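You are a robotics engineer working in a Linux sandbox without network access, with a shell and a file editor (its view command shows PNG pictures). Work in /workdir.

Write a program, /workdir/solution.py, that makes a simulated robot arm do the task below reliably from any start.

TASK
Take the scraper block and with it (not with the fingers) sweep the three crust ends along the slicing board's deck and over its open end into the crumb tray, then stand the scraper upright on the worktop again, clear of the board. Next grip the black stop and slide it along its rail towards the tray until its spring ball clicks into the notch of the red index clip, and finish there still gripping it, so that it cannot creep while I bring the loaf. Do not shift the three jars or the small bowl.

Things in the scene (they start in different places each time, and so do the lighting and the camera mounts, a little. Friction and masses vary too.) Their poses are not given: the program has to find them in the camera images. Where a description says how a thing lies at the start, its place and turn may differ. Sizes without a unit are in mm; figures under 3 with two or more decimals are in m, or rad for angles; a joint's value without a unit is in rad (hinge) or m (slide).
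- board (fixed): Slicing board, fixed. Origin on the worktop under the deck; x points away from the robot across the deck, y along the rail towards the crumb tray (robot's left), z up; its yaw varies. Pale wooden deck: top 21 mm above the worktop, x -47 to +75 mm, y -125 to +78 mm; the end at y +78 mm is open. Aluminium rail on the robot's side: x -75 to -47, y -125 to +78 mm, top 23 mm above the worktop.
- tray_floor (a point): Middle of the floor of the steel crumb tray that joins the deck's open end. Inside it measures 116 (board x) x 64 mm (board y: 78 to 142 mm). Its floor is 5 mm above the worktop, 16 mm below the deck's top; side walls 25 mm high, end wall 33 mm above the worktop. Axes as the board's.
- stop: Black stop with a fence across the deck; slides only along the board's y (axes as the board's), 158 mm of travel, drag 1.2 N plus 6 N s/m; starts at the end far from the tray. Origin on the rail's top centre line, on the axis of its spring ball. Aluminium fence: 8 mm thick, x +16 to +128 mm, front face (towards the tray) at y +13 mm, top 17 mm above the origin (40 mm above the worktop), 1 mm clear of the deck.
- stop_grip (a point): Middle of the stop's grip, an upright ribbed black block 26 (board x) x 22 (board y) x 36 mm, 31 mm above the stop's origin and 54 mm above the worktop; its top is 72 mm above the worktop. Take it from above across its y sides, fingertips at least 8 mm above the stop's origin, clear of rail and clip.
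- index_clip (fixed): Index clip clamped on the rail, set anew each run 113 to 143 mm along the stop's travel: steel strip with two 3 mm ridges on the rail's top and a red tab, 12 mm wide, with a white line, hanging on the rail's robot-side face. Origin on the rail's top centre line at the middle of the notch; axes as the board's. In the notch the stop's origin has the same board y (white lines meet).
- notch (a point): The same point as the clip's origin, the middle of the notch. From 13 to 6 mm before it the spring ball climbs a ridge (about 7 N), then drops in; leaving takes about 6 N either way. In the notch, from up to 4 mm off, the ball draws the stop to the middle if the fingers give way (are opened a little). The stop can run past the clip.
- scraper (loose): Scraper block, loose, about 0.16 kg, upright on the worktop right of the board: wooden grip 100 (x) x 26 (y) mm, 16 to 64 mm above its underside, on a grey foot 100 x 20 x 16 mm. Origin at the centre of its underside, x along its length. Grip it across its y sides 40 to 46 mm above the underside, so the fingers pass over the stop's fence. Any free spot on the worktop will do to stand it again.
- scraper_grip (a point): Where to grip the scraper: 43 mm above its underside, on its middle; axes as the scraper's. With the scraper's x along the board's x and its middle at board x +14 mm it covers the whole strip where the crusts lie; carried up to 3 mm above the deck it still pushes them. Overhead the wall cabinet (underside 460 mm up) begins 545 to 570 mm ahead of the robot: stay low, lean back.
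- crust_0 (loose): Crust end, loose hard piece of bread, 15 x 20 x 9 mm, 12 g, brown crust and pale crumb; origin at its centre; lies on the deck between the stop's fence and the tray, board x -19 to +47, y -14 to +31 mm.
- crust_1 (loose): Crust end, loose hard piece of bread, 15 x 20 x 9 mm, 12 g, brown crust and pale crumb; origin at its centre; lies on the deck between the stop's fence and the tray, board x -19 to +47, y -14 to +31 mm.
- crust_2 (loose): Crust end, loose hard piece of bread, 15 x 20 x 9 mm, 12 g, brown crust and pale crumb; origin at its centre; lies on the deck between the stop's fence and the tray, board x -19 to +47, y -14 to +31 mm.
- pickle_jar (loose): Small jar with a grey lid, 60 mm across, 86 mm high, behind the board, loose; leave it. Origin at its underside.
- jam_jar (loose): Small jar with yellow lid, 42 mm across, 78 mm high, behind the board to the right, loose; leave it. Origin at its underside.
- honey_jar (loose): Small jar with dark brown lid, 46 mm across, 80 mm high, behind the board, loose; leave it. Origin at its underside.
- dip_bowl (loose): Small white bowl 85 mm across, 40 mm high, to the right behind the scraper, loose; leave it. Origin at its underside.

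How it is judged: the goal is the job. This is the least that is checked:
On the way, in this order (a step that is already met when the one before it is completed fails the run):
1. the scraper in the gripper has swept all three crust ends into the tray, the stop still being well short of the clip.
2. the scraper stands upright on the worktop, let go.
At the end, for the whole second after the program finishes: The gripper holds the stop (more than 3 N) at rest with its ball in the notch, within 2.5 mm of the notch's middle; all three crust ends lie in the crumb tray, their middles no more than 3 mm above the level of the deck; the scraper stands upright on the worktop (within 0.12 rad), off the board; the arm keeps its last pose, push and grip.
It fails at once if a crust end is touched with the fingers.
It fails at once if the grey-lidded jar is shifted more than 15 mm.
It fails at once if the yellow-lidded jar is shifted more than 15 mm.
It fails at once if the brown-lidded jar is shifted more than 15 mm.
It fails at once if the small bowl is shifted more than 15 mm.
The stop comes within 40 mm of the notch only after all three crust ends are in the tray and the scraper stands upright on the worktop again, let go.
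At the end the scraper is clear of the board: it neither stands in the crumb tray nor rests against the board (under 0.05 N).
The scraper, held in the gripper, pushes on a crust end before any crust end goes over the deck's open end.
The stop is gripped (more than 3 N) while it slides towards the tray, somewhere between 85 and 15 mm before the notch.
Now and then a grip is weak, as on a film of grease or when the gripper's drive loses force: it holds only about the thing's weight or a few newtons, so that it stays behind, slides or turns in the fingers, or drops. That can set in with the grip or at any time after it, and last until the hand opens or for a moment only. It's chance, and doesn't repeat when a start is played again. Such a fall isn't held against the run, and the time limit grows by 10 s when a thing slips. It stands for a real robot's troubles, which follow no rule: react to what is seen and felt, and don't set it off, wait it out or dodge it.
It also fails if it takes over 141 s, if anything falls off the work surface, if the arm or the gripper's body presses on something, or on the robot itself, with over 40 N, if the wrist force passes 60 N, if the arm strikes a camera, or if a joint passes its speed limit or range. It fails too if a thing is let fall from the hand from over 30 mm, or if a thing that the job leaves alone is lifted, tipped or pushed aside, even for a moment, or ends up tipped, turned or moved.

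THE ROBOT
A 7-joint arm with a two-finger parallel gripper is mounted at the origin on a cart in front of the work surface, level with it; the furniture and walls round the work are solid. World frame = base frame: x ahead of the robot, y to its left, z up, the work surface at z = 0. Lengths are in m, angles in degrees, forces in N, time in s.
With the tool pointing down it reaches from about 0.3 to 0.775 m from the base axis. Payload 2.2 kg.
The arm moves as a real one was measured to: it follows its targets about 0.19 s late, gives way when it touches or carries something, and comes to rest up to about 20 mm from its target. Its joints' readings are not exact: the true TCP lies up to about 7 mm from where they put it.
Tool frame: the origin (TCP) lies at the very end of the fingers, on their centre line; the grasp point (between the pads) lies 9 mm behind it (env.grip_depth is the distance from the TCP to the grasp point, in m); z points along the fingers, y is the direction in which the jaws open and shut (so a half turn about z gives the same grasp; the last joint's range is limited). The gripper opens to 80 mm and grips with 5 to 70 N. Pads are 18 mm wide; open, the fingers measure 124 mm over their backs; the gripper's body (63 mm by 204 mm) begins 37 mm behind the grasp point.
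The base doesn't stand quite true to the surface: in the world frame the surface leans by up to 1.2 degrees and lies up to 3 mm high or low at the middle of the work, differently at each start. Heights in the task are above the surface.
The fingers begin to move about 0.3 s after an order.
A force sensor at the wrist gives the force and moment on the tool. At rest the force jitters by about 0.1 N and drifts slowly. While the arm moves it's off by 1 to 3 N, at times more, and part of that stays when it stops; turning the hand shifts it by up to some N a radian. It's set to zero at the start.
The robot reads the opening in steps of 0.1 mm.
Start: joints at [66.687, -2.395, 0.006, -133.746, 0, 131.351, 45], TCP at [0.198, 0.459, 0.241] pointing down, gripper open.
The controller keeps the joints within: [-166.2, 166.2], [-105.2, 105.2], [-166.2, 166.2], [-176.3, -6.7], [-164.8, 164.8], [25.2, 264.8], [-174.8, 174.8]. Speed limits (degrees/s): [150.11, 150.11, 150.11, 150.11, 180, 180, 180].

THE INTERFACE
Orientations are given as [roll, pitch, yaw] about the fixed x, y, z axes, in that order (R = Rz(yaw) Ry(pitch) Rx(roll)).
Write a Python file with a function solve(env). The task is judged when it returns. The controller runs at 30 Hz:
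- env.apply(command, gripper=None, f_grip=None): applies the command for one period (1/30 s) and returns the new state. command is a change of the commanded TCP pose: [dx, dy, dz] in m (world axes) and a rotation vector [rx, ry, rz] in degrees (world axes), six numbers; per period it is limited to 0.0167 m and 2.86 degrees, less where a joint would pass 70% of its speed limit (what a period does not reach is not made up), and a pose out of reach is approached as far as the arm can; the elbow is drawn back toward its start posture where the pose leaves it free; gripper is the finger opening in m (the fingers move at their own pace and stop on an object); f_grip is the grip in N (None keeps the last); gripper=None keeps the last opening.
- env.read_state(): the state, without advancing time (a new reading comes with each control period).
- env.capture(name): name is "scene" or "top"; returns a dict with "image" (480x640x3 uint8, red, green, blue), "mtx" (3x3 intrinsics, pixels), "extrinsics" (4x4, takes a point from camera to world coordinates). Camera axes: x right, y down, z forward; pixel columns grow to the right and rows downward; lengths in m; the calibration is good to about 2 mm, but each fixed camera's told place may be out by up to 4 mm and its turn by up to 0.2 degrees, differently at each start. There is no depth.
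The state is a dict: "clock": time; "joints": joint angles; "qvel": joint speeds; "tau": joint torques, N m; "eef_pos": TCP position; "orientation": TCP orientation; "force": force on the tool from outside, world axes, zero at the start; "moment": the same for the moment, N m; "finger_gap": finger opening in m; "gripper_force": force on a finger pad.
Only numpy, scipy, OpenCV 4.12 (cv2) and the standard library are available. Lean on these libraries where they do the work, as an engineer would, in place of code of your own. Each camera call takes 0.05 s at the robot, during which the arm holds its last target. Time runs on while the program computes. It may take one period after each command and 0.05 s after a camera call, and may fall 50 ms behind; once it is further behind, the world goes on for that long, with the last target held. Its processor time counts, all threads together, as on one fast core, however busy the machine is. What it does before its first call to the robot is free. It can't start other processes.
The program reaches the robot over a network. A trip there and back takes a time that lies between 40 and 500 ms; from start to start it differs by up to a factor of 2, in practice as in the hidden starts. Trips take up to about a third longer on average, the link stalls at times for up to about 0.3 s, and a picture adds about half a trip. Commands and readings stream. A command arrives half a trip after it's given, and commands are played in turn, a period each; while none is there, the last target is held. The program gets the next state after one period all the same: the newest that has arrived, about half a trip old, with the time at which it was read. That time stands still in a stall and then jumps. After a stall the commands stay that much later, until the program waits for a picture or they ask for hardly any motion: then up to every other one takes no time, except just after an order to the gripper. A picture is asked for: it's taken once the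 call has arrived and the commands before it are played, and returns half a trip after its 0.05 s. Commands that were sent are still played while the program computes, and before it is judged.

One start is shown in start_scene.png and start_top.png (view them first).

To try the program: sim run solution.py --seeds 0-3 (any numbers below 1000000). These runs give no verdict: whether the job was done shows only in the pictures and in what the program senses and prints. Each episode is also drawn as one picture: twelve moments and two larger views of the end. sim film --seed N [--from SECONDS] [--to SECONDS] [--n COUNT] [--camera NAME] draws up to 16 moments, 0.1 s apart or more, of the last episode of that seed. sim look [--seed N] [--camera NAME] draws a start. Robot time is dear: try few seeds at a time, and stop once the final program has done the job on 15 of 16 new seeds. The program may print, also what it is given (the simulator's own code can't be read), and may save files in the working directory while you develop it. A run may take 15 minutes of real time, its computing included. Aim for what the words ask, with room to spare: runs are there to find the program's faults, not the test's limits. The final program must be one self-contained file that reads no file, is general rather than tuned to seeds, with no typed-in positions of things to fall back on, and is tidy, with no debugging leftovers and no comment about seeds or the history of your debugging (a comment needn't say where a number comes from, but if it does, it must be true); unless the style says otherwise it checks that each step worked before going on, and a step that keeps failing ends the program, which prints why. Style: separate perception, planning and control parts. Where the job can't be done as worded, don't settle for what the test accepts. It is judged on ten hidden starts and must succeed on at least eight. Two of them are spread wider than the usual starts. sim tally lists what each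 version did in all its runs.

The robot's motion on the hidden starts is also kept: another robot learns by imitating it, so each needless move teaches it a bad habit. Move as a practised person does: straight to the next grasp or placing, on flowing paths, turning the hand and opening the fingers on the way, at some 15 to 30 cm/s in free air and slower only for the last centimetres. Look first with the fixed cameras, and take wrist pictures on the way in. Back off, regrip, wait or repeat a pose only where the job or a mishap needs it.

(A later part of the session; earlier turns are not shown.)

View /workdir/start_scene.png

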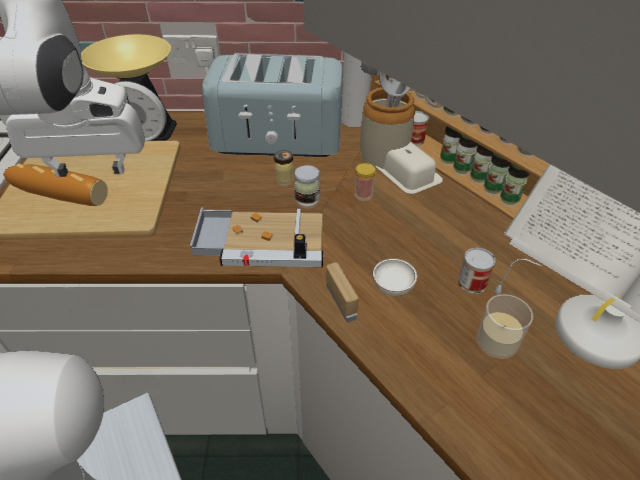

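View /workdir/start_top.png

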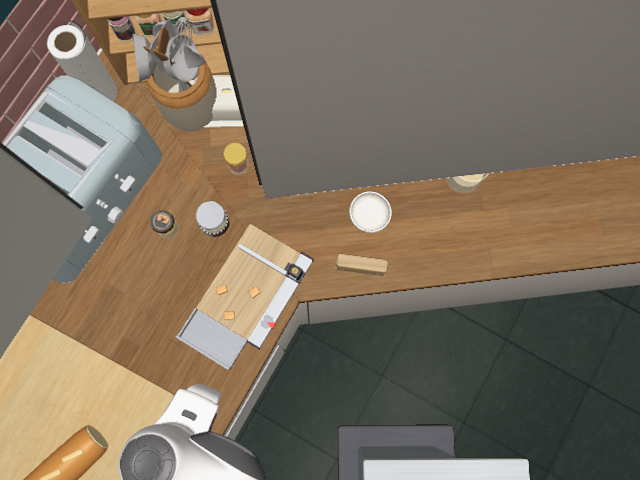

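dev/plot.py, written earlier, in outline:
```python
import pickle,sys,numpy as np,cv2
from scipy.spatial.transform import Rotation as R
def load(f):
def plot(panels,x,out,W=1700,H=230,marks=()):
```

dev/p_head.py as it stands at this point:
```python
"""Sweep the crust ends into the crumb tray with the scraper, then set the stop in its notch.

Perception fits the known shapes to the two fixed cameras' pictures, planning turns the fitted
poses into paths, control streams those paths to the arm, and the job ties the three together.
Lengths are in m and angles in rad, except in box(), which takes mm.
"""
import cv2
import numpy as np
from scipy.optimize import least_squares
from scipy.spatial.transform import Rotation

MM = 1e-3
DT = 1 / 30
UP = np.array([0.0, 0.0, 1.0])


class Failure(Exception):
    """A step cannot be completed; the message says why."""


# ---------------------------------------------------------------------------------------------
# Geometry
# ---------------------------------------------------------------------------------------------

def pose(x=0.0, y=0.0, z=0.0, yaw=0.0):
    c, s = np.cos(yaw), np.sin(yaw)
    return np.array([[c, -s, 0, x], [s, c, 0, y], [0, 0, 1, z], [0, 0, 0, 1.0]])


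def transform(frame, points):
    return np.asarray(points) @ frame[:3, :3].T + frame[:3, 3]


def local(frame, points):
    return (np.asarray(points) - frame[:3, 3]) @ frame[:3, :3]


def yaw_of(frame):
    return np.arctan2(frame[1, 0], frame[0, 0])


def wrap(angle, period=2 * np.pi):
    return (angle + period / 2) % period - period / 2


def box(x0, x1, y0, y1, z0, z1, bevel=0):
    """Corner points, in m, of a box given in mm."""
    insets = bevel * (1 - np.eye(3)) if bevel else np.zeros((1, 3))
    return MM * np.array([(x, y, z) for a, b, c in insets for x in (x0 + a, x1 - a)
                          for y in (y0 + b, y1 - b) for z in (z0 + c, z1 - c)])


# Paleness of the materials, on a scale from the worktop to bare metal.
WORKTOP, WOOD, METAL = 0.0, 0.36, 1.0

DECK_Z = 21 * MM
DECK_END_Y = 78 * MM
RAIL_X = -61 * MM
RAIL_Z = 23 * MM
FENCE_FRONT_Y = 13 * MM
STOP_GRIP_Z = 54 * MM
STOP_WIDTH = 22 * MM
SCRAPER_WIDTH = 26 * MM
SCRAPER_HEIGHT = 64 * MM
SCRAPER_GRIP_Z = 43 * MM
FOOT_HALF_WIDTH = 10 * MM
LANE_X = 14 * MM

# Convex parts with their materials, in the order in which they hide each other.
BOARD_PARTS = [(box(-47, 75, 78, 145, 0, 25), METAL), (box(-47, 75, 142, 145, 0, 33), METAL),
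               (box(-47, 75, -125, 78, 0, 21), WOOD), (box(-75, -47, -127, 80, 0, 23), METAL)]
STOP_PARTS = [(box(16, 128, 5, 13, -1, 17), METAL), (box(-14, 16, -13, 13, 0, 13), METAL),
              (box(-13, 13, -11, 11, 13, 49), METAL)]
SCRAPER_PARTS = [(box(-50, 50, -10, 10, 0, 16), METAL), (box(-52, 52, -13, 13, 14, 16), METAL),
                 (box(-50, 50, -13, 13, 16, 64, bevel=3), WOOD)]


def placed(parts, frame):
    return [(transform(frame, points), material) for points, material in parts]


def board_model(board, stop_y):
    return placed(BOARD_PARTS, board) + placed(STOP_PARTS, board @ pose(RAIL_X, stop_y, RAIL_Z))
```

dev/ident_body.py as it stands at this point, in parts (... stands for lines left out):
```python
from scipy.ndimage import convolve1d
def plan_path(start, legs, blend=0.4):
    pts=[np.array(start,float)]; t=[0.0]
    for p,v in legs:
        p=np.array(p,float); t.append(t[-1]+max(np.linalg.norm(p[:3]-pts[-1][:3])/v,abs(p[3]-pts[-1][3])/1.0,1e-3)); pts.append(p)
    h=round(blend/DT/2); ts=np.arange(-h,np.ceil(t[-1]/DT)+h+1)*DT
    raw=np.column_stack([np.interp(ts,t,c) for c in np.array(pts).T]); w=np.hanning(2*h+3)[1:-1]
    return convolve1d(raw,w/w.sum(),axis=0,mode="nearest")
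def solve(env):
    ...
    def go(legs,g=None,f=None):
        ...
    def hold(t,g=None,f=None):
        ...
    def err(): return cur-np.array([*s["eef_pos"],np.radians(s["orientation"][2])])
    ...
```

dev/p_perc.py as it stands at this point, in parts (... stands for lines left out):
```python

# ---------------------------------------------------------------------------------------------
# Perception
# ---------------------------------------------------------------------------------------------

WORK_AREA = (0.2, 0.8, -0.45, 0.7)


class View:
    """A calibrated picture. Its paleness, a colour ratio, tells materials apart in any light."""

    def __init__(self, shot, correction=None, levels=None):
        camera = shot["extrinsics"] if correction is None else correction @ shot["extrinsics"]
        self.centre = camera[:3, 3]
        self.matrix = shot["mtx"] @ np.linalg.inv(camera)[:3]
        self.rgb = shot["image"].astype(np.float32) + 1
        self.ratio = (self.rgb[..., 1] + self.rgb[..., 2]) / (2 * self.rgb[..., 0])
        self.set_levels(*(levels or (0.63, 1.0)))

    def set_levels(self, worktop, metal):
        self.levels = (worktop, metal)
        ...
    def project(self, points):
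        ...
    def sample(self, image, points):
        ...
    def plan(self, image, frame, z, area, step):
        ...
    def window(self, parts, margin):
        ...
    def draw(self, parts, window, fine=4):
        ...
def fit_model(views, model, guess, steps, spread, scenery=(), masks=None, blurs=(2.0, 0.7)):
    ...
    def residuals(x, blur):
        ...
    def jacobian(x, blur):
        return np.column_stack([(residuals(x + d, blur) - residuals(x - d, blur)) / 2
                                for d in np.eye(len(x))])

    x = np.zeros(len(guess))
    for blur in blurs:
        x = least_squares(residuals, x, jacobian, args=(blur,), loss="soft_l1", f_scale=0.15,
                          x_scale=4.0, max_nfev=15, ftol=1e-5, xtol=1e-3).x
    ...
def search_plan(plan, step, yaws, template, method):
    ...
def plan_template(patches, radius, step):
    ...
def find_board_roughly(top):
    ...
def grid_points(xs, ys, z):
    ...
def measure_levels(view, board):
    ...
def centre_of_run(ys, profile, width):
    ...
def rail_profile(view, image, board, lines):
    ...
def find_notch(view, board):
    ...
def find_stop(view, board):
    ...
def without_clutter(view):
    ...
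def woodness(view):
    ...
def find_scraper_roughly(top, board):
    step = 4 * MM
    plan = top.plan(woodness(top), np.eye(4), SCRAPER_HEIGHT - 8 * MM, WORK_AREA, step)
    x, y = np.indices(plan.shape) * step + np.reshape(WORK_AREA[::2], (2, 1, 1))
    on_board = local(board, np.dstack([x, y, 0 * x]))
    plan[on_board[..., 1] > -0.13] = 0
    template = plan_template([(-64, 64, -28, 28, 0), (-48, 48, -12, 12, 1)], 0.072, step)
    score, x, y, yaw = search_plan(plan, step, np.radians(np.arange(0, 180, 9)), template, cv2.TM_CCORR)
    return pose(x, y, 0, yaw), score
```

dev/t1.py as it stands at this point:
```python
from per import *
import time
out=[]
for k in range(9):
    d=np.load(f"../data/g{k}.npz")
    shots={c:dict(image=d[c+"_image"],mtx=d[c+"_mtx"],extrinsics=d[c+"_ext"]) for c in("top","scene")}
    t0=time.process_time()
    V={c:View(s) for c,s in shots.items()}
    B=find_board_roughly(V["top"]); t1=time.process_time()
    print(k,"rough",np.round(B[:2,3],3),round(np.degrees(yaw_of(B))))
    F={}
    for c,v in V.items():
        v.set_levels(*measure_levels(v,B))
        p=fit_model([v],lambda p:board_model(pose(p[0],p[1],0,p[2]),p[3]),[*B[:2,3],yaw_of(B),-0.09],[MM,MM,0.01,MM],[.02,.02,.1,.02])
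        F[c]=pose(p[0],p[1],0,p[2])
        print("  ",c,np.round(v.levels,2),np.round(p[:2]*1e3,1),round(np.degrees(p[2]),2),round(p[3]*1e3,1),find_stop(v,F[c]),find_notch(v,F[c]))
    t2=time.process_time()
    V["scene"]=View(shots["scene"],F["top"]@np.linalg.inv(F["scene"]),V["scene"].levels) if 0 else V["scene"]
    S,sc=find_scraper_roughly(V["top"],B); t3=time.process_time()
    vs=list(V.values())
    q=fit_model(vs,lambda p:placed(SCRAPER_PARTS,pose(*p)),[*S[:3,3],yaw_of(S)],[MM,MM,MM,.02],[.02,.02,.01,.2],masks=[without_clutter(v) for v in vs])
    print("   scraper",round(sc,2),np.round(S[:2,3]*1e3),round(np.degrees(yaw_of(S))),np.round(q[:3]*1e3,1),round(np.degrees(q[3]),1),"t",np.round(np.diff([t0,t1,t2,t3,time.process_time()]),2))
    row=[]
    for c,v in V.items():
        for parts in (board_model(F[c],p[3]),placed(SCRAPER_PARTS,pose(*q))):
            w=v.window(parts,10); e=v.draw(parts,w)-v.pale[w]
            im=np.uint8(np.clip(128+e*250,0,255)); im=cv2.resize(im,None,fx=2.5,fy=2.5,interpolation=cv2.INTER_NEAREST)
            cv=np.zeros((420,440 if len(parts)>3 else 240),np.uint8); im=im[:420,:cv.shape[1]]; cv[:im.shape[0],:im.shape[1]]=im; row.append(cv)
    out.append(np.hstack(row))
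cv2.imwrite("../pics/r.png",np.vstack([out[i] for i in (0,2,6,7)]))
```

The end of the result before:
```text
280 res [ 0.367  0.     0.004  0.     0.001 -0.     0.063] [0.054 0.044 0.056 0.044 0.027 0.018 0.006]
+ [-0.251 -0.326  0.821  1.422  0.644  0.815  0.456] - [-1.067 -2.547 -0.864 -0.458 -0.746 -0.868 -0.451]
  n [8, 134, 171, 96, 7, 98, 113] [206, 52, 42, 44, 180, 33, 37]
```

```bash
cd /workdir/dev; python3 - <<'E'
s=open('p_head.py').read()
s=s.replace("from scipy.optimize","from scipy.ndimage import convolve1d\nfrom scipy.optimize")
open('p_head.py','w').write(s)
s=open('p_perc.py').read()
s=s.replace('''    def __init__(self, shot, correction=None, levels=None):
        camera = shot["extrinsics"] if correction is None else correction @ shot["extrinsics"]
        self.centre = camera[:3, 3]
        self.matrix = shot["mtx"] @ np.linalg.inv(camera)[:3]
''','''    def __init__(self, shot, levels=(0.63, 1.0)):
        self.centre = shot["extrinsics"][:3, 3]
        self.matrix = shot["mtx"] @ np.linalg.inv(shot["extrinsics"])[:3]
''').replace("self.set_levels(*(levels or (0.63, 1.0)))","self.set_levels(*levels)").replace("max_nfev=15, ftol=1e-5, xtol=1e-3","max_nfev=10, ftol=1e-4")
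s+='''

def fit_board(view, guess):
    p = fit_model([view], lambda p: board_model(pose(p[0], p[1], 0, p[2]), p[3]),
                  [*guess[:2, 3], yaw_of(guess), -0.09], [MM, MM, 0.01, MM], [0.02, 0.02, 0.1, 0.02])
    return pose(p[0], p[1], 0, p[2]), p[3]


def fit_standing_scraper(view, guess, scenery=()):
    """The scraper's pose, given that it stands upright at the height of the guess."""
    z = guess[2, 3]
    p = fit_model([view], lambda p: placed(SCRAPER_PARTS, pose(p[0], p[1], z, p[2])),
                  [*guess[:2, 3], yaw_of(guess)], [MM, MM, 0.02], [0.02, 0.02, 0.2],
                  scenery, [without_clutter(view)], blurs=(4.0, 2.0, 0.7))
    return pose(p[0], p[1], z, p[2])


def fuse(views, frames):
    """One pose from the top and the scene view's own fits, each made for a surface at z = 0."""
    rows, values = [UP / 3.0], [0.0]
    for view, frame, sigmas in zip(views, frames, ((3.0, 3.0), (5.0, 3.0))):
        ray = frame[:3, 3] - view.centre
        reach = np.hypot(*ray[:2])
        along = np.array([ray[0] / reach, ray[1] / reach, -reach / ray[2]])
        across = np.array([-along[1], along[0], 0])
        for direction, sigma in zip((along, across), sigmas):
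            rows.append(direction / sigma)
            values.append(direction @ frame[:3, 3] / sigma)
    position = np.linalg.lstsq(np.array(rows), np.array(values), rcond=None)[0]
    top_yaw, scene_yaw = (yaw_of(frame) for frame in frames)
    return pose(*position, top_yaw + 0.3 * wrap(scene_yaw - top_yaw, np.pi))


def find_crusts(view, board):
    """Board (x, y) outlines of the brown blobs on the deck, the rail and in the tray."""
    area, step = (-0.045, 0.073, -0.12, 0.141), MM
    plan = view.plan(view.pale, board, DECK_Z + 6 * MM, area, step)
    deck = round((DECK_END_Y - area[2]) / step)
    wood = np.median(plan[:, :deck])
    brown = plan < np.where(np.arange(plan.shape[1]) < deck, wood - 0.2, 0.7)
    brown = cv2.morphologyEx(np.uint8(brown), cv2.MORPH_OPEN, np.ones((5, 5), np.uint8))
    count, labels = cv2.connectedComponents(brown)
    blobs = [np.argwhere(labels == i) * step + area[::2] for i in range(1, count)]
    return [blob for blob in blobs if len(blob) > 60]


def bare_worktop(top, scraper, step):
    """Plan of the work area: True where bare worktop is seen or only the scraper stands."""
    bare = np.abs(cv2.blur(top.pale, (3, 3))) < 0.22
    outline = top.project(transform(scraper, box(-60, 60, -21, 21, 0, 64)))
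    bare = cv2.fillConvexPoly(np.uint8(bare), cv2.convexHull(np.int32(outline)), 1)
    return top.plan(bare, np.eye(4), 0, WORK_AREA, step) > 0


class Survey:
    """Where things are at the start. Each camera keeps its own idea of the board's pose, so that
    later measurements relative to the board are free of that camera's mounting error."""

    def __init__(self, shots):
        self.views = {name: View(shot) for name, shot in shots.items()}
        top, scene = views = self.views["top"], self.views["scene"]
        rough = find_board_roughly(top)
        self.board_in, stops = {}, {}
        for name, view in self.views.items():
            view.set_levels(*measure_levels(view, rough))
            self.board_in[name], stops[name] = fit_board(view, rough)
        self.board = fuse(views, (self.board_in["top"], self.board_in["scene"]))
        self.stop_y = stops["top"]
        self.notch_y = find_notch(scene, self.board_in["scene"])
        if self.notch_y is None:
            raise Failure("the board with its red clip is not to be seen")
        self.crusts = find_crusts(top, self.board_in["top"])
        rough, score = find_scraper_roughly(top, self.board)
        seen = fit_standing_scraper(top, rough)
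        self.scraper = fuse(views, (seen, fit_standing_scraper(scene, seen)))
        self.bare = bare_worktop(top, seen, PLAN_STEP)

    def view(self, name, shot):
        return View(shot, self.views[name].levels)
'''
s=s.replace("WORK_AREA = (0.2, 0.8, -0.45, 0.7)\n","WORK_AREA = (0.2, 0.8, -0.45, 0.7)\nPLAN_STEP = 4 * MM\n")
s=s.replace("on_board[..., 1] > -0.13] = 0","(on_board[..., 1] > -0.13) & (on_board[..., 0] > -0.08)] = 0")
open('p_perc.py','w').write(s)
E
cat > p_plan.py <<'E'


# ---------------------------------------------------------------------------------------------
# Planning. A goal is the TCP's [x, y, z, yaw, pitch]; a leg is a goal and the speed to go there.
# ---------------------------------------------------------------------------------------------

FAST, BRISK, GENTLE = 0.27, 0.16, 0.04
TURN_RATE = 1.0
CARRY_Z = 88 * MM           # of the scraper's underside; clears the stop
CABINET_X = 0.55


def goal_at(position, yaw, pitch=0.0):
    return np.array([*position, yaw, pitch])


def moved(goal, shift):
    return goal + np.array([*shift, 0, 0])


def raised(goal, height):
    return moved(goal, height * UP)


def plan_path(start, legs, blend=0.4):
    """One goal per control period along the legs, with corners and speed changes rounded off."""
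    points, times = [start], [0.0]
    for goal, speed in legs:
        change = goal - points[-1]
        times.append(times[-1] + max(np.linalg.norm(change[:3]) / speed,
                                     np.linalg.norm(change[3:]) / TURN_RATE, 1e-3))
        points.append(goal)
    half = round(blend / DT / 2)
    ticks = np.arange(-half + 1, np.ceil(times[-1] / DT) + half + 1) * DT
    path = np.column_stack([np.interp(ticks, times, column) for column in np.transpose(points)])
    window = np.hanning(2 * half + 3)[1:-1]
    return convolve1d(path, window / window.sum(), axis=0, mode="nearest")


def hop(start, end, height, rise, drop):
    """Legs of an arc from start to just above end: straight up by `rise`, across at `height`,
    and straight down from `drop` above the end."""
    distance = np.linalg.norm((end - start)[:2])
    share = min(0.4, 0.03 / max(distance, 1e-6))
    out, over = start + share * (end - start), end + share * (start - end)
    out[2] = over[2] = height
    out[3:], over[3:] = start[3:], end[3:]
    return [(raised(start, min(rise, max(height - start[2], 0))), BRISK), (out, FAST), (over, FAST),
            (raised(end, min(drop, height - end[2])), BRISK)]


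def hand_yaw(frame, position):
    """Of the two hand yaws that line the jaws up with a frame's y, the one that suits the wrist."""
    neutral = np.arctan2(position[1], position[0]) + np.pi / 4
    return neutral + wrap(yaw_of(frame) - neutral, np.pi)


def landing_y(stop_y, crusts):
    """Board y at which the scraper comes down between the fence and the nearest crust end."""
    behind = stop_y + FENCE_FRONT_Y + SCRAPER_WIDTH / 2
    ahead = min([blob[:, 1].min() for blob in crusts] + [-0.02]) - FOOT_HALF_WIDTH
    return (behind + ahead) / 2


def parking_spot(bare, board, fallback):
    """The nearest pose right of the board with bare worktop all round the scraper and fingers."""
    clearance = cv2.distanceTransform(np.uint8(bare), cv2.DIST_L2, 5) * PLAN_STEP
    cells = np.argwhere(clearance > 0.055)
    spots = np.column_stack([cells * PLAN_STEP + WORK_AREA[::2], np.zeros(len(cells))])
    fits = (local(board, spots)[:, 1] < -0.15) & (spots[:, 0] < CABINET_X)
    for sign in (-1, 1):
        ends = np.round(cells + sign * 0.045 * board[:2, 0] / PLAN_STEP).astype(int)
        fits &= clearance[tuple(np.clip(ends, 0, np.subtract(bare.shape, 1)).T)] > 0.04
    if not fits.any():
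        return fallback
    spot = min(spots[fits], key=lambda p: np.linalg.norm(p - board[:3, 3]))
    return pose(spot[0], spot[1], (board[2, 3] + fallback[2, 3]) / 2, yaw_of(board))
E
cat > p_ctrl.py <<'E'


# ---------------------------------------------------------------------------------------------
# Control
# ---------------------------------------------------------------------------------------------

START_JOINTS = np.radians([66.687, -2.395, 0.006, -133.746, 0, 131.351, 45])
LINKS = [(0, 0.333, 0), (0, 0, -1), (0, 0.316, 1), (0.0825, 0, 1), (-0.0825, 0.384, -1), (0, 0, 1),
         (0.088, 0, 1)]     # a, d and twist in quarter turns (modified Denavit-Hartenberg)
FLANGE, TOOL = 0.107, 0.1122

# The arm's stiffness, and the torque its joints need to move, as fitted to logged motion.
JOINT_STIFFNESS = np.diag([40.0, 30, 50, 25, 35, 25, 10])
FLANGE_STIFFNESS = np.diag([400.0, 400, 400, 15, 15, 15])
JOINT_BIAS = np.array([0, -1.4, 0, 0.48, 0, 0, 0])
JOINT_FRICTION = np.array([0.6, 1.05, 0.75, 0.88, 0.62, 0.8, 0.42])
FRICTION_TRAVEL = np.radians(0.25)
ELBOW_RETURN_RATE = 1.0


def kinematics(joints):
    """TCP position and rotation, and the Jacobians of the TCP and of the flange."""
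    frame, axes, origins = np.eye(4), [], []
    for (a, d, twist), angle in zip(LINKS, joints):
        c, s = 1 - abs(twist), twist
        frame = frame @ np.array([[1, 0, 0, a], [0, c, -s, 0], [0, s, c, 0], [0, 0, 0, 1]]) @ pose(z=d, yaw=angle)
        axes.append(frame[:3, 2])
        origins.append(frame[:3, 3])
    flange, tcp = frame @ pose(z=FLANGE), frame @ pose(z=FLANGE + TOOL, yaw=-np.pi / 4)
    jacobians = [np.vstack([np.cross(axes, end[:3, 3] - origins).T, np.transpose(axes)])
                 for end in (tcp, flange)]
    return tcp[:3, 3], Rotation.from_matrix(tcp[:3, :3]), *jacobians


def orientation(goal):
    return Rotation.from_euler("xyz", [np.pi, goal[4], goal[3]])


class Arm:
    """Streams goals to the soft, late arm. Feedback comes too late to steer by, so each target
    leads its goal by the deflection that joint friction and the intended force will cause."""

    def __init__(self, env):
        self.env = env
        self.state = env.read_state()
        self.joints = START_JOINTS.copy()
        self.target, self.target_turn = kinematics(self.joints)[:2]
        self.goal = goal_at(self.target, self.target_turn.as_euler("xyz")[2])
        self.sliding = np.zeros(7)
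        self.force = np.zeros(3)
        self.wanted_force = np.zeros(3)
        self.order = {}
        self.watch = None

    @property
    def position(self):
        return np.asarray(self.state["eef_pos"])

    def _lead(self, goal):
        """Advance the joint model to the goal; return how far the target must lead it."""
        position, turn, jacobian, flange = kinematics(self.joints)
        inverse = np.linalg.pinv(jacobian)
        elbow = np.eye(7)[2] * (START_JOINTS - self.joints) * ELBOW_RETURN_RATE * DT
        error = np.concatenate([goal[:3] - position, (orientation(goal) * turn.inv()).as_rotvec()])
        change = elbow + inverse @ (error - jacobian @ elbow)
        self.joints += change
        self.sliding += (np.sign(change) - self.sliding) * np.minimum(np.abs(change) / FRICTION_TRAVEL, 0.3)
        self.force += 0.25 * (self.wanted_force - self.force)
        torque = JOINT_BIAS + JOINT_FRICTION * self.sliding + jacobian[:3].T @ self.force
        return jacobian @ np.linalg.solve(JOINT_STIFFNESS + flange.T @ FLANGE_STIFFNESS @ flange, torque)

    def step(self, goal):
        lead = self._lead(goal)
        shift = goal[:3] + lead[:3] - self.target
        turn = (Rotation.from_rotvec(lead[3:]) * orientation(goal) * self.target_turn.inv()).as_rotvec(degrees=True)
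        shift *= min(1, 0.014 / max(np.linalg.norm(shift), 1e-9))
        turn *= min(1, 2.5 / max(np.linalg.norm(turn), 1e-9))
        self.goal = goal
        self.target = self.target + shift
        self.target_turn = Rotation.from_rotvec(turn, degrees=True) * self.target_turn
        self.state = self.env.apply(np.concatenate([shift, turn]), **self.order)
        self.order = {}
        if self.watch:
            self.watch(self.state)

    def move(self, legs, blend=0.4):
        for goal in plan_path(self.goal, legs, blend):
            self.step(goal)

    def hold(self, seconds, until=None):
        """Keep the goal for this long, or until the condition holds; tell whether it did."""
        for _ in range(round(seconds / DT)):
            if until and until():
                return True
            self.step(self.goal)
        return False

    def exert(self, force):
        self.wanted_force = np.asarray(force, float)

    def fingers(self, opening, grip=None):
        """Order the fingers with the next command."""
        self.order = {"gripper": opening, "f_grip": grip}

    def look(self, camera):
        shot = self.env.capture(camera)
        self.state = self.env.read_state()
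        return shot
E
cat > p_job.py <<'E'


# ---------------------------------------------------------------------------------------------
# The job
# ---------------------------------------------------------------------------------------------

GRIP = 40.0
SCRAPER_WEIGHT = 1.6


class Job:
    def __init__(self, env):
        self.arm = Arm(env)
        self.grip_depth = env.grip_depth
        self.survey = Survey({name: self.arm.look(name) for name in ("top", "scene")})
        self.board = self.survey.board

    def look(self, name):
        return self.survey.view(name, self.arm.look(name))

    def say(self, *a):
        with np.printoptions(precision=1, suppress=True):
            print(f"{self.arm.state['clock']:.1f}", *a, "err", 1e3 * (self.arm.position - self.arm.goal[:3]), "F", self.arm.state["force"])

    def close_on(self, width):
        arm = self.arm
        arm.fingers(0.0, GRIP)
        arm.hold(2.5, lambda: arm.state["gripper_force"] > 10 and arm.state["finger_gap"] < width + 3 * MM)

    def run(self):
        arm, sv, board = self.arm, self.survey, self.board
        S = sv.scraper
        self.say("board", board[:3, 3] * 1e3, np.degrees(yaw_of(board)), "scraper", S[:3, 3] * 1e3, sv.stop_y, sv.notch_y, len(sv.crusts))
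        tcp_h = SCRAPER_GRIP_Z - self.grip_depth
        grasp = goal_at(transform(S, tcp_h * UP), hand_yaw(S, S[:3, 3]))
        arm.fingers(0.052)
        over = raised(grasp, 0.07)
        over[:2] += 0.03 * (arm.goal - grasp)[:2] / np.linalg.norm((arm.goal - grasp)[:2])
        arm.move([(over, FAST), (raised(grasp, 0.05), BRISK), (raised(grasp, 0.015), 0.12), (grasp, 0.07)])
        self.close_on(SCRAPER_WIDTH)
        self.say("gripped", arm.state["finger_gap"])
        tcp_h = arm.position[2] - S[2, 3]
        arm.exert(SCRAPER_WEIGHT * UP)
        y = landing_y(sv.stop_y, sv.crusts)
        land = goal_at(transform(board, [LANE_X, y, DECK_Z + tcp_h]), hand_yaw(board, board[:3, 3]))
        height = board[2, 3] + CARRY_Z + tcp_h
        arm.move(hop(arm.goal, land, height, 0.05, 0.055) + [(raised(land, 0.01), 0.12), (raised(land, -0.008), GENTLE)])
        arm.hold(0.1)
        v = self.look("scene")
        self.say("landed")
        Bs = sv.board_in["scene"]
        here = local(board, arm.position)
        seen = np.linalg.inv(Bs) @ fit_standing_scraper(v, Bs @ pose(here[0], here[1], DECK_Z, 0), board_model(Bs, sv.stop_y))
        off = np.array([*(seen[:2, 3] - here[:2]), 0])
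        self.say("seen", seen[:3, 3] * 1e3, np.degrees(yaw_of(seen)), "off", off * 1e3)
        at = lambda x, y, z: goal_at(transform(board, np.array([x, y, z]) - off), land[3])
        arm.goal[2] = arm.position[2]
        arm.exert(-2.5 * UP + 1.5 * board[:3, 1])
        arm.move([(at(LANE_X, y + 0.025, here[2]), 0.1), (at(LANE_X, 0.055, here[2]), 0.12), (at(LANE_X, 0.076, here[2]), 0.07)])
        arm.hold(0.15)
        self.say("swept")
        arm.exert(SCRAPER_WEIGHT * UP)
        spot = parking_spot(sv.bare, board, S)
        park = goal_at(transform(spot, (here[2] - DECK_Z) * UP), hand_yaw(spot, spot[:3, 3]))
        arm.move(hop(arm.goal, park, height, 0.03, 0.06) + [(raised(park, 0.01), 0.12), (raised(park, -0.006), GENTLE)])
        arm.hold(0.1)
        v = self.look("top")
        self.say("parked", spot[:3, 3] * 1e3, [(b.mean(0) * 1e3, len(b)) for b in find_crusts(v, sv.board_in["top"])])
        arm.goal[2] = arm.position[2]
        arm.exert([0, 0, 0])
        arm.fingers(0.046)
        arm.hold(2, lambda: arm.state["finger_gap"] > 0.03)
        off[0] = 0
        grip = at(RAIL_X, sv.stop_y, 0.049)
        arm.move(hop(arm.goal, grip, board[2, 3] + 0.095, 0.045, 0.035) + [(grip, 0.08)])
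        self.close_on(STOP_WIDTH)
        v = self.look("scene")
        sy = find_stop(v, Bs)
        here = local(board, arm.position)
        self.say("stop", sy, here * 1e3)
        off = np.array([0, sy - here[1], 0])
        arm.exert(1.6 * board[:3, 1])
        n = sv.notch_y
        arm.move([(at(here[0], n - 0.03, here[2]), 0.1), (at(here[0], n - 0.006, here[2]), 0.04)])
        for _ in range(150):
            arm.step(moved(arm.goal, board[:3, 1] * 0.005 * DT))
            if local(board, arm.position)[1] + off[1] > n - 0.009:
                break
        self.say("click", 1e3 * (local(board, arm.goal[:3])[1] + off[1] - n), 1e3 * (local(board, arm.position)[1] + off[1] - n))
        arm.exert([0, 0, 0])
        arm.move([(at(here[0], n, here[2]), 0.05)], 0.2)
        arm.hold(0.3)
        v = self.look("scene")
        self.say("end", 1e3 * (find_stop(v, Bs) - n), 1e3 * (local(board, arm.position)[1] + off[1] - n))


def solve(env):
    try:
        Job(env).run()
    except Failure as reason:
        print("Stopped:", reason)
E
cat > mk.sh <<'E'
cd /workdir/dev; cat p_head.py p_perc.py p_plan.py p_ctrl.py p_job.py > sol.py; cat sol.py logwrap.py > logged.py
E
sh mk.sh; cat > t2.py <<'E'
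from sol import *
import time,glob
np.set_printoptions(precision=1,suppress=True)
out=[]
for k in range(9):
    d=np.load(f"../data/g{k}.npz")
    shots={c:dict(image=d[c+"_image"],mtx=d[c+"_mtx"],extrinsics=d[c+"_ext"]) for c in("top","scene")}
    t=time.process_time(); s=Survey(shots); t=time.process_time()-t
    sp=parking_spot(s.bare,s.board,s.scraper)
    print(k,round(t,2),s.board[:3,3]*1e3,s.scraper[:3,3]*1e3,[(b.mean(0)*1e3,len(b)) for b in s.crusts],landing_y(s.stop_y,s.crusts),sp[:3,3]*1e3)
    im=d["top_image"][...,::-1].copy(); cv2.polylines(im,[cv2.convexHull(np.int32(s.views['top'].project(transform(sp,box(-50,50,-13,13,0,0)))))],True,(0,255,0))
    out.append(im[130:390,140:500])
cv2.imwrite("../pics/r.png",np.vstack([np.hstack(out[i:i+3]) for i in(0,3,6)]))
E
OMP_NUM_THREADS=1 python3 t2.py
```

View /workdir/pics/r.png

```text
0 0.14 [493.3 414.7   0.7] [539.7  51.8   0.2] [(array([ 5.3, 45.9]), 333), (array([  9. , -38.9]), 331), (array([50.5, 18.6]), 333)] -0.0662398682012905 [548.  206.    0.4]
1 0.14 [446.  403.   -0.1] [519.4 -16.1  -0.6] [(array([-13.7, -14.5]), 330), (array([-4.5, 41.9]), 327), (array([47.2, 15.8]), 341)] -0.04982619473351427 [548.  222.   -0.3]
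2 0.12 [476.  409.4  -0.3] [545.8  92.8   0.6] [(array([  0.8, -40.2]), 336), (array([44. , 45.7]), 319), (array([ 52.2, -39.7]), 332)] -0.06528560221950502 [532.  202.    0.2]
3 0.13 [483.  419.5   1.9] [523.5  12.5   0.5] [(array([-29.1, -21.9]), 317), (array([12.5, 23.8]), 317), (array([ 43.8, -30. ]), 316)] -0.05523490416710086 [544.  222.    1.2]
4 0.13 [491.8 439.1   0.8] [491.  185.7   0.3] [(array([-21.5, -33.6]), 333), (array([30.3, 45.8]), 356), (array([49.5, -0.6]), 373)] -0.06310581710394376 [544.  230.    0.5]
5 0.15 [478.2 425.1   0.2] [515.8  98.7   0.3] [(array([ -4.7, -27.8]), 325), (array([ 0.8, 38.3]), 327), (array([ 47.4, -13.7]), 337)] -0.05885076568597357 [548.  234.    0.3]
6 0.13 [470.1 388.6   0.6] [502.6 178.8   1.3] [(array([-12.2,  -8. ]), 351), (array([21.9, 46.1]), 326), (array([ 45. , -14.9]), 350)] -0.04564339024516699 [548. 186.   1.]
7 0.14 [489.8 398.9  -1. ] [528.1  19.4  -1.3] [(array([-11.5,   3.2]), 250), (array([16.9, 44.6]), 314), (array([49.8, 11. ]), 351)] -0.048493898842105844 [548.  198.   -1.2]
8 0.13 [484.4 418.8   1.4] [512.7  85.9   0.4] [(array([-12.1, -15. ]), 346), (array([15.5, 28.6]), 348), (array([ 37.8, -30.6]), 358)] -0.0567657191222502 [544.  214.    0.9]
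```

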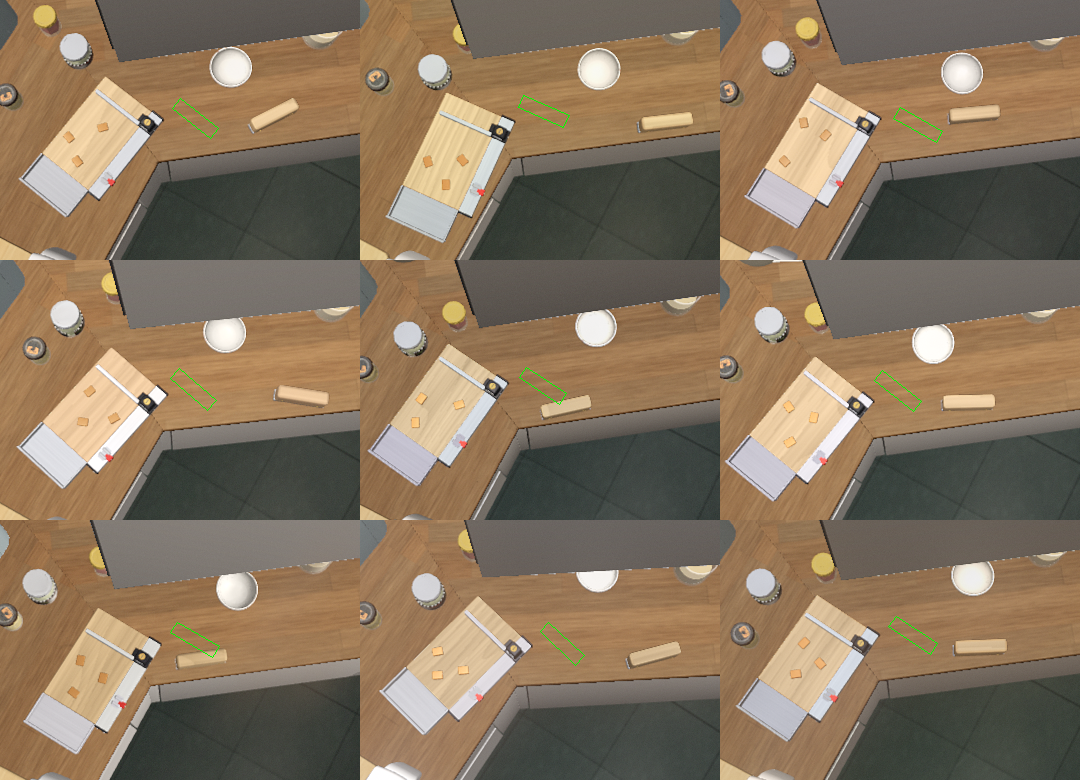

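```bash
cd /workdir/dev; python3 - <<'E'
s=open('p_job.py').read()
a=s.index('        arm.move(hop(arm.goal, land'); b=s.index('        self.say("landed")')
s=s[:a]+'''        arm.move(hop(arm.goal, land, height, 0.05, 0.055) + [(raised(land, 0.034), 0.12)])
        arm.hold(0.1)
        v = self.look("scene")
        Bs = sv.board_in["scene"]
        here = local(board, arm.position)
        seen = np.linalg.inv(Bs) @ fit_standing_scraper(v, Bs @ pose(here[0], here[1], here[2] - tcp_h, 0), board_model(Bs, sv.stop_y))
        off = np.array([*(seen[:2, 3] - here[:2]), 0])
        self.say("hover", seen[:3, 3] * 1e3, np.degrees(yaw_of(seen)), "off", off * 1e3, y)
        land = moved(land, -board[:3, :3] @ (off * [0.3, 1, 0]))
        arm.move([(raised(land, 0.022), 0.1), (raised(land, 0.008), 0.08), (raised(land, -0.008), GENTLE)], 0.3)
        arm.hold(0.1)
        v = self.look("scene")
'''+s[b:]
open('p_job.py','w').write(s)
E
sh mk.sh; cd ..; sim run dev/logged.py --seeds 0-2
```

```text
seed 0: ran (26.9 s, 0.15 s of it while the program computed)
  peaks (forces smoothed over 0.04 s; joint_speed as a share of its limit): {'wrist_N': 24.17, 'joint_speed': 0.32}
  printed:
    1.3 board [483.  419.5   2. ] 48.53457960005926 scraper [523.9  12.7   0.4] -0.08624337829062224 0.0413802845003027 3 err [-0.  -0.  -1.3] F [ 0.1 -0.1 -0. ]
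    5.8 gripped 0.025776999999999998 err [ 0.5  0.7 -2. ] F [-1.1  0.4  2. ]
    9.2 hover [ 11.9 -50.4  51.6] -4.380042843583886 off [-3.5  2.7  0. ] -0.055121689145311126 err [-0.6  2.4 -3.4] F [ 0.3  0.  -1.6]
    11.0 landed err [ 0.7  0.8 11.6] F [-1.1 -1.2  5.7]
    11.0 seen [-31.7 -73.4  21. ] 19.13260061529917 off [-47.8 -15.6   0. ] err [ 0.7  0.8 11.6] F [-1.1 -1.2  5.7]
    13.2 swept err [ 24.1 -18.2   1.5] F [ 1.1 -1.1  4.9]
    16.9 parked [544.  222.    1.2] [(array([-28.2, -12.7]), 326), (array([18.6, 99.5]), 205), (array([60.6, 92.1]), 361)] err [0.7 0.3 4.3] F [-0.2 -0.3  1.3]
    21.5 stop -0.07880763713067887 [-59.7 -74.3  76.9] err [ 3.6 -1.4 27.9] F [-3.3 -4.1 17.5]
    23.9 click -4.0000000000000036 -7.8641490470498026 err [ 3.1 -2.3 -0.2] F [0.1 0.1 0. ]
    25.4 end -33.54423376688938 0.5016832119083686 err [-0.3  0.4 -0.8] F [ 0.3  0.  -0.2]
    LOG /workdir/data/r664c7d1e.pkl
seed 1: ran (29.01 s, 0.15 s of it while the program computed)
  peaks (forces smoothed over 0.04 s; joint_speed as a share of its limit): {'wrist_N': 12.57, 'joint_speed': 0.33}
  printed:
    1.3 board [446.  403.1  -0.1] 64.83977181091358 scraper [519.4 -16.2  -0.5] -0.09166195744359372 0.027402272030497714 3 err [-0.  -0.  -1.3] F [0.  0.1 0.1]
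    5.8 gripped 0.025776999999999998 err [ 0.5  0.7 -2.2] F [-0.4  0.3  2.6]
    9.3 hover [ 11.6 -47.4  51.3] -10.321171481587633 off [-4.  -0.4  0. ] -0.049830978721796856 err [-1.8  2.6 -3.7] F [ 0.2  0.2 -1.5]
    11.1 landed err [-0.8  1.8  8.3] F [-1.1 -1.1  3.8]
    11.1 seen [ 11.7 -49.   21. ] -7.320351326103576 off [-4.7 -1.1  0. ] err [-0.8  1.8  8.3] F [-1.1 -1.1  3.8]
    12.8 swept err [ 34.1 -11.2   0.9] F [ 2.2 -0.6  4.5]
    16.3 parked [548.  222.   -0.3] [(array([-16.2,  89.6]), 352), (array([  0.9, 101.4]), 214), (array([41.5, 98.8]), 202)] err [0.5 0.3 5.1] F [-1.1 -0.6  2.1]
    20.9 stop -0.0835278259891621 [-57.9 -89.3  47.5] err [ 0.1  3.4 -1.5] F [ 0.3  0.2 -0.1]
    25.9 click 10.166666666665915 -7.24888421283424 err [16.  -6.8  1.1] F [ 4.6 -2.5  2.5]
    27.5 end -0.822075573831519 -0.3577341306717635 err [0.6 0.4 1.2] F [-0.6  0.1  1.2]
    LOG /workdir/data/r2e3ef651.pkl
seed 2: ran (28.37 s, 0.23 s of it while the program computed)
  peaks (forces smoothed over 0.04 s; joint_speed as a share of its limit): {'wrist_N': 10.97, 'joint_speed': 0.44}
  printed:
    1.1 board [493.3 414.6   0.7] 50.07004902931016 scraper [539.8  51.8   0.2] -0.09824916105805612 0.0366510897323744 3 err [ 0.  -0.  -1.3] F [-0.1 -0.  -0. ]
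    5.5 gripped 0.025776999999999998 err [-0.1  0.9 -2.2] F [-1.5 -0.1  3. ]
    8.8 hover [  4.3 -63.1  50.6] -4.912348268088543 off [-9.8  3.5  0. ] -0.06612458052902806 err [ 0.3 -0.3 -4.4] F [ 0.1 -0.3 -2.2]
    10.6 landed err [ 1.   0.6 13. ] F [-2.2 -2.   6.4]
    10.6 seen [ 10.9 -57.8  21. ] 24.190357495957816 off [-7.1 12.2  0. ] err [ 1.   0.6 13. ] F [-2.2 -2.   6.4]
    12.5 swept err [ 24.  -15.    0.6] F [ 1.6 -2.1  4. ]
    16.0 parked [548.  206.    0.5] [(array([ 3.3, 99. ]), 226), (array([ 39.5, 101. ]), 72)] err [0.4 0.1 3. ] F [-0.9 -0.4  0.5]
    20.2 stop -0.09945038426888408 [ -57.9 -104.3   46.9] err [-2.7  6.4 -2.1] F [-2.9  1.9  0.9]
    25.4 click 9.333333333333492 -8.380292392684376 err [ 13.9 -11.    0.5] F [ 3.5 -4.6  1.4]
    26.9 end -0.13251069551530048 -0.44680943538597667 err [0.6 0.  0.6] F [ 1.8  1.3 -2.5]
    LOG /workdir/data/ra323f307.pkl
seed 0 drawn, picture: /workdir/pics/film_13_0.png
seed 1 drawn, picture: /workdir/pics/film_13_1.png
seed 2 drawn, picture: /workdir/pics/film_13_2.png
3 run
```

```bash
cd /workdir/dev; cat > shots.py <<'E'
import pickle,sys,numpy as np,cv2
rows=[]
for f in sys.argv[1:]:
    S=pickle.load(open(f,'rb'))['shots']; t=[]
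    for s in S[2:]:
        im=s['image'][160:300,150:350,::-1] if s['name']=='scene' else s['image'][225:365,150:350,::-1]
        t.append(cv2.resize(im,None,fx=2,fy=2,interpolation=cv2.INTER_CUBIC))
    while len(t)%5: t.append(0*t[0])
    rows+=[np.hstack(t[i:i+5]) for i in range(0,len(t),5)]
cv2.imwrite("/workdir/pics/z1.png",np.vstack(rows))
E
python3 shots.py ../data/r664c7d1e.pkl ../data/r2e3ef651.pkl ../data/ra323f307.pkl
cat > pl2.py <<'E'
from plot import *; import sol
D=load(sys.argv[1]); L=D['L']; sv=sol.Survey({s['name']:s for s in L['shots'][:2]}); B=sv.board
n=np.arange(len(D['t']))/30; a,b=(float(v) for v in sys.argv[2:4]) if len(sys.argv)>2 else (0,999); k=(n>=a)&(n<=b)
ref=np.array([r['ref'] for r in L['rows']]); P=sol.local(B,D['p'])*1e3; G=sol.local(B,ref[:,:3])*1e3; C=sol.local(B,D['c'])*1e3
e=[]
for i in range(len(P)):
    w=G[max(0,i-30):max(1,i-12)]; w=np.array([np.interp(np.linspace(0,len(w)-1,200),np.arange(len(w)),c) for c in w.T]).T; d=P[i]-w; e.append(d[np.argmin(np.linalg.norm(d,axis=1))])
o=D['o'].copy(); o[:,0]=(o[:,0]%360)-180; o[:,2]=np.clip(o[:,2]-np.degrees(ref[np.maximum(np.arange(len(P))-22,0),3]),-3,3)
Ps=[("pos(board)",np.c_[P,G],-150,150),("path err",np.array(e),-12,12),("ori",o,-3,3),("F(board)",D['F']@B[:3,:3]),("M",D['M']@B[:3,:3]),("gap, gf",np.c_[D['gap']*1e3,D['gf']])]
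plot([(p[0],p[1][k],*p[2:]) for p in Ps],n[k],"/workdir/pics/p.png",H=260,marks=[s['row']/30 for s in L['shots']])
E
python3 pl2.py ../data/r2e3ef651.pkl
```

View /workdir/pics/z1.png

View /workdir/pics/p.png

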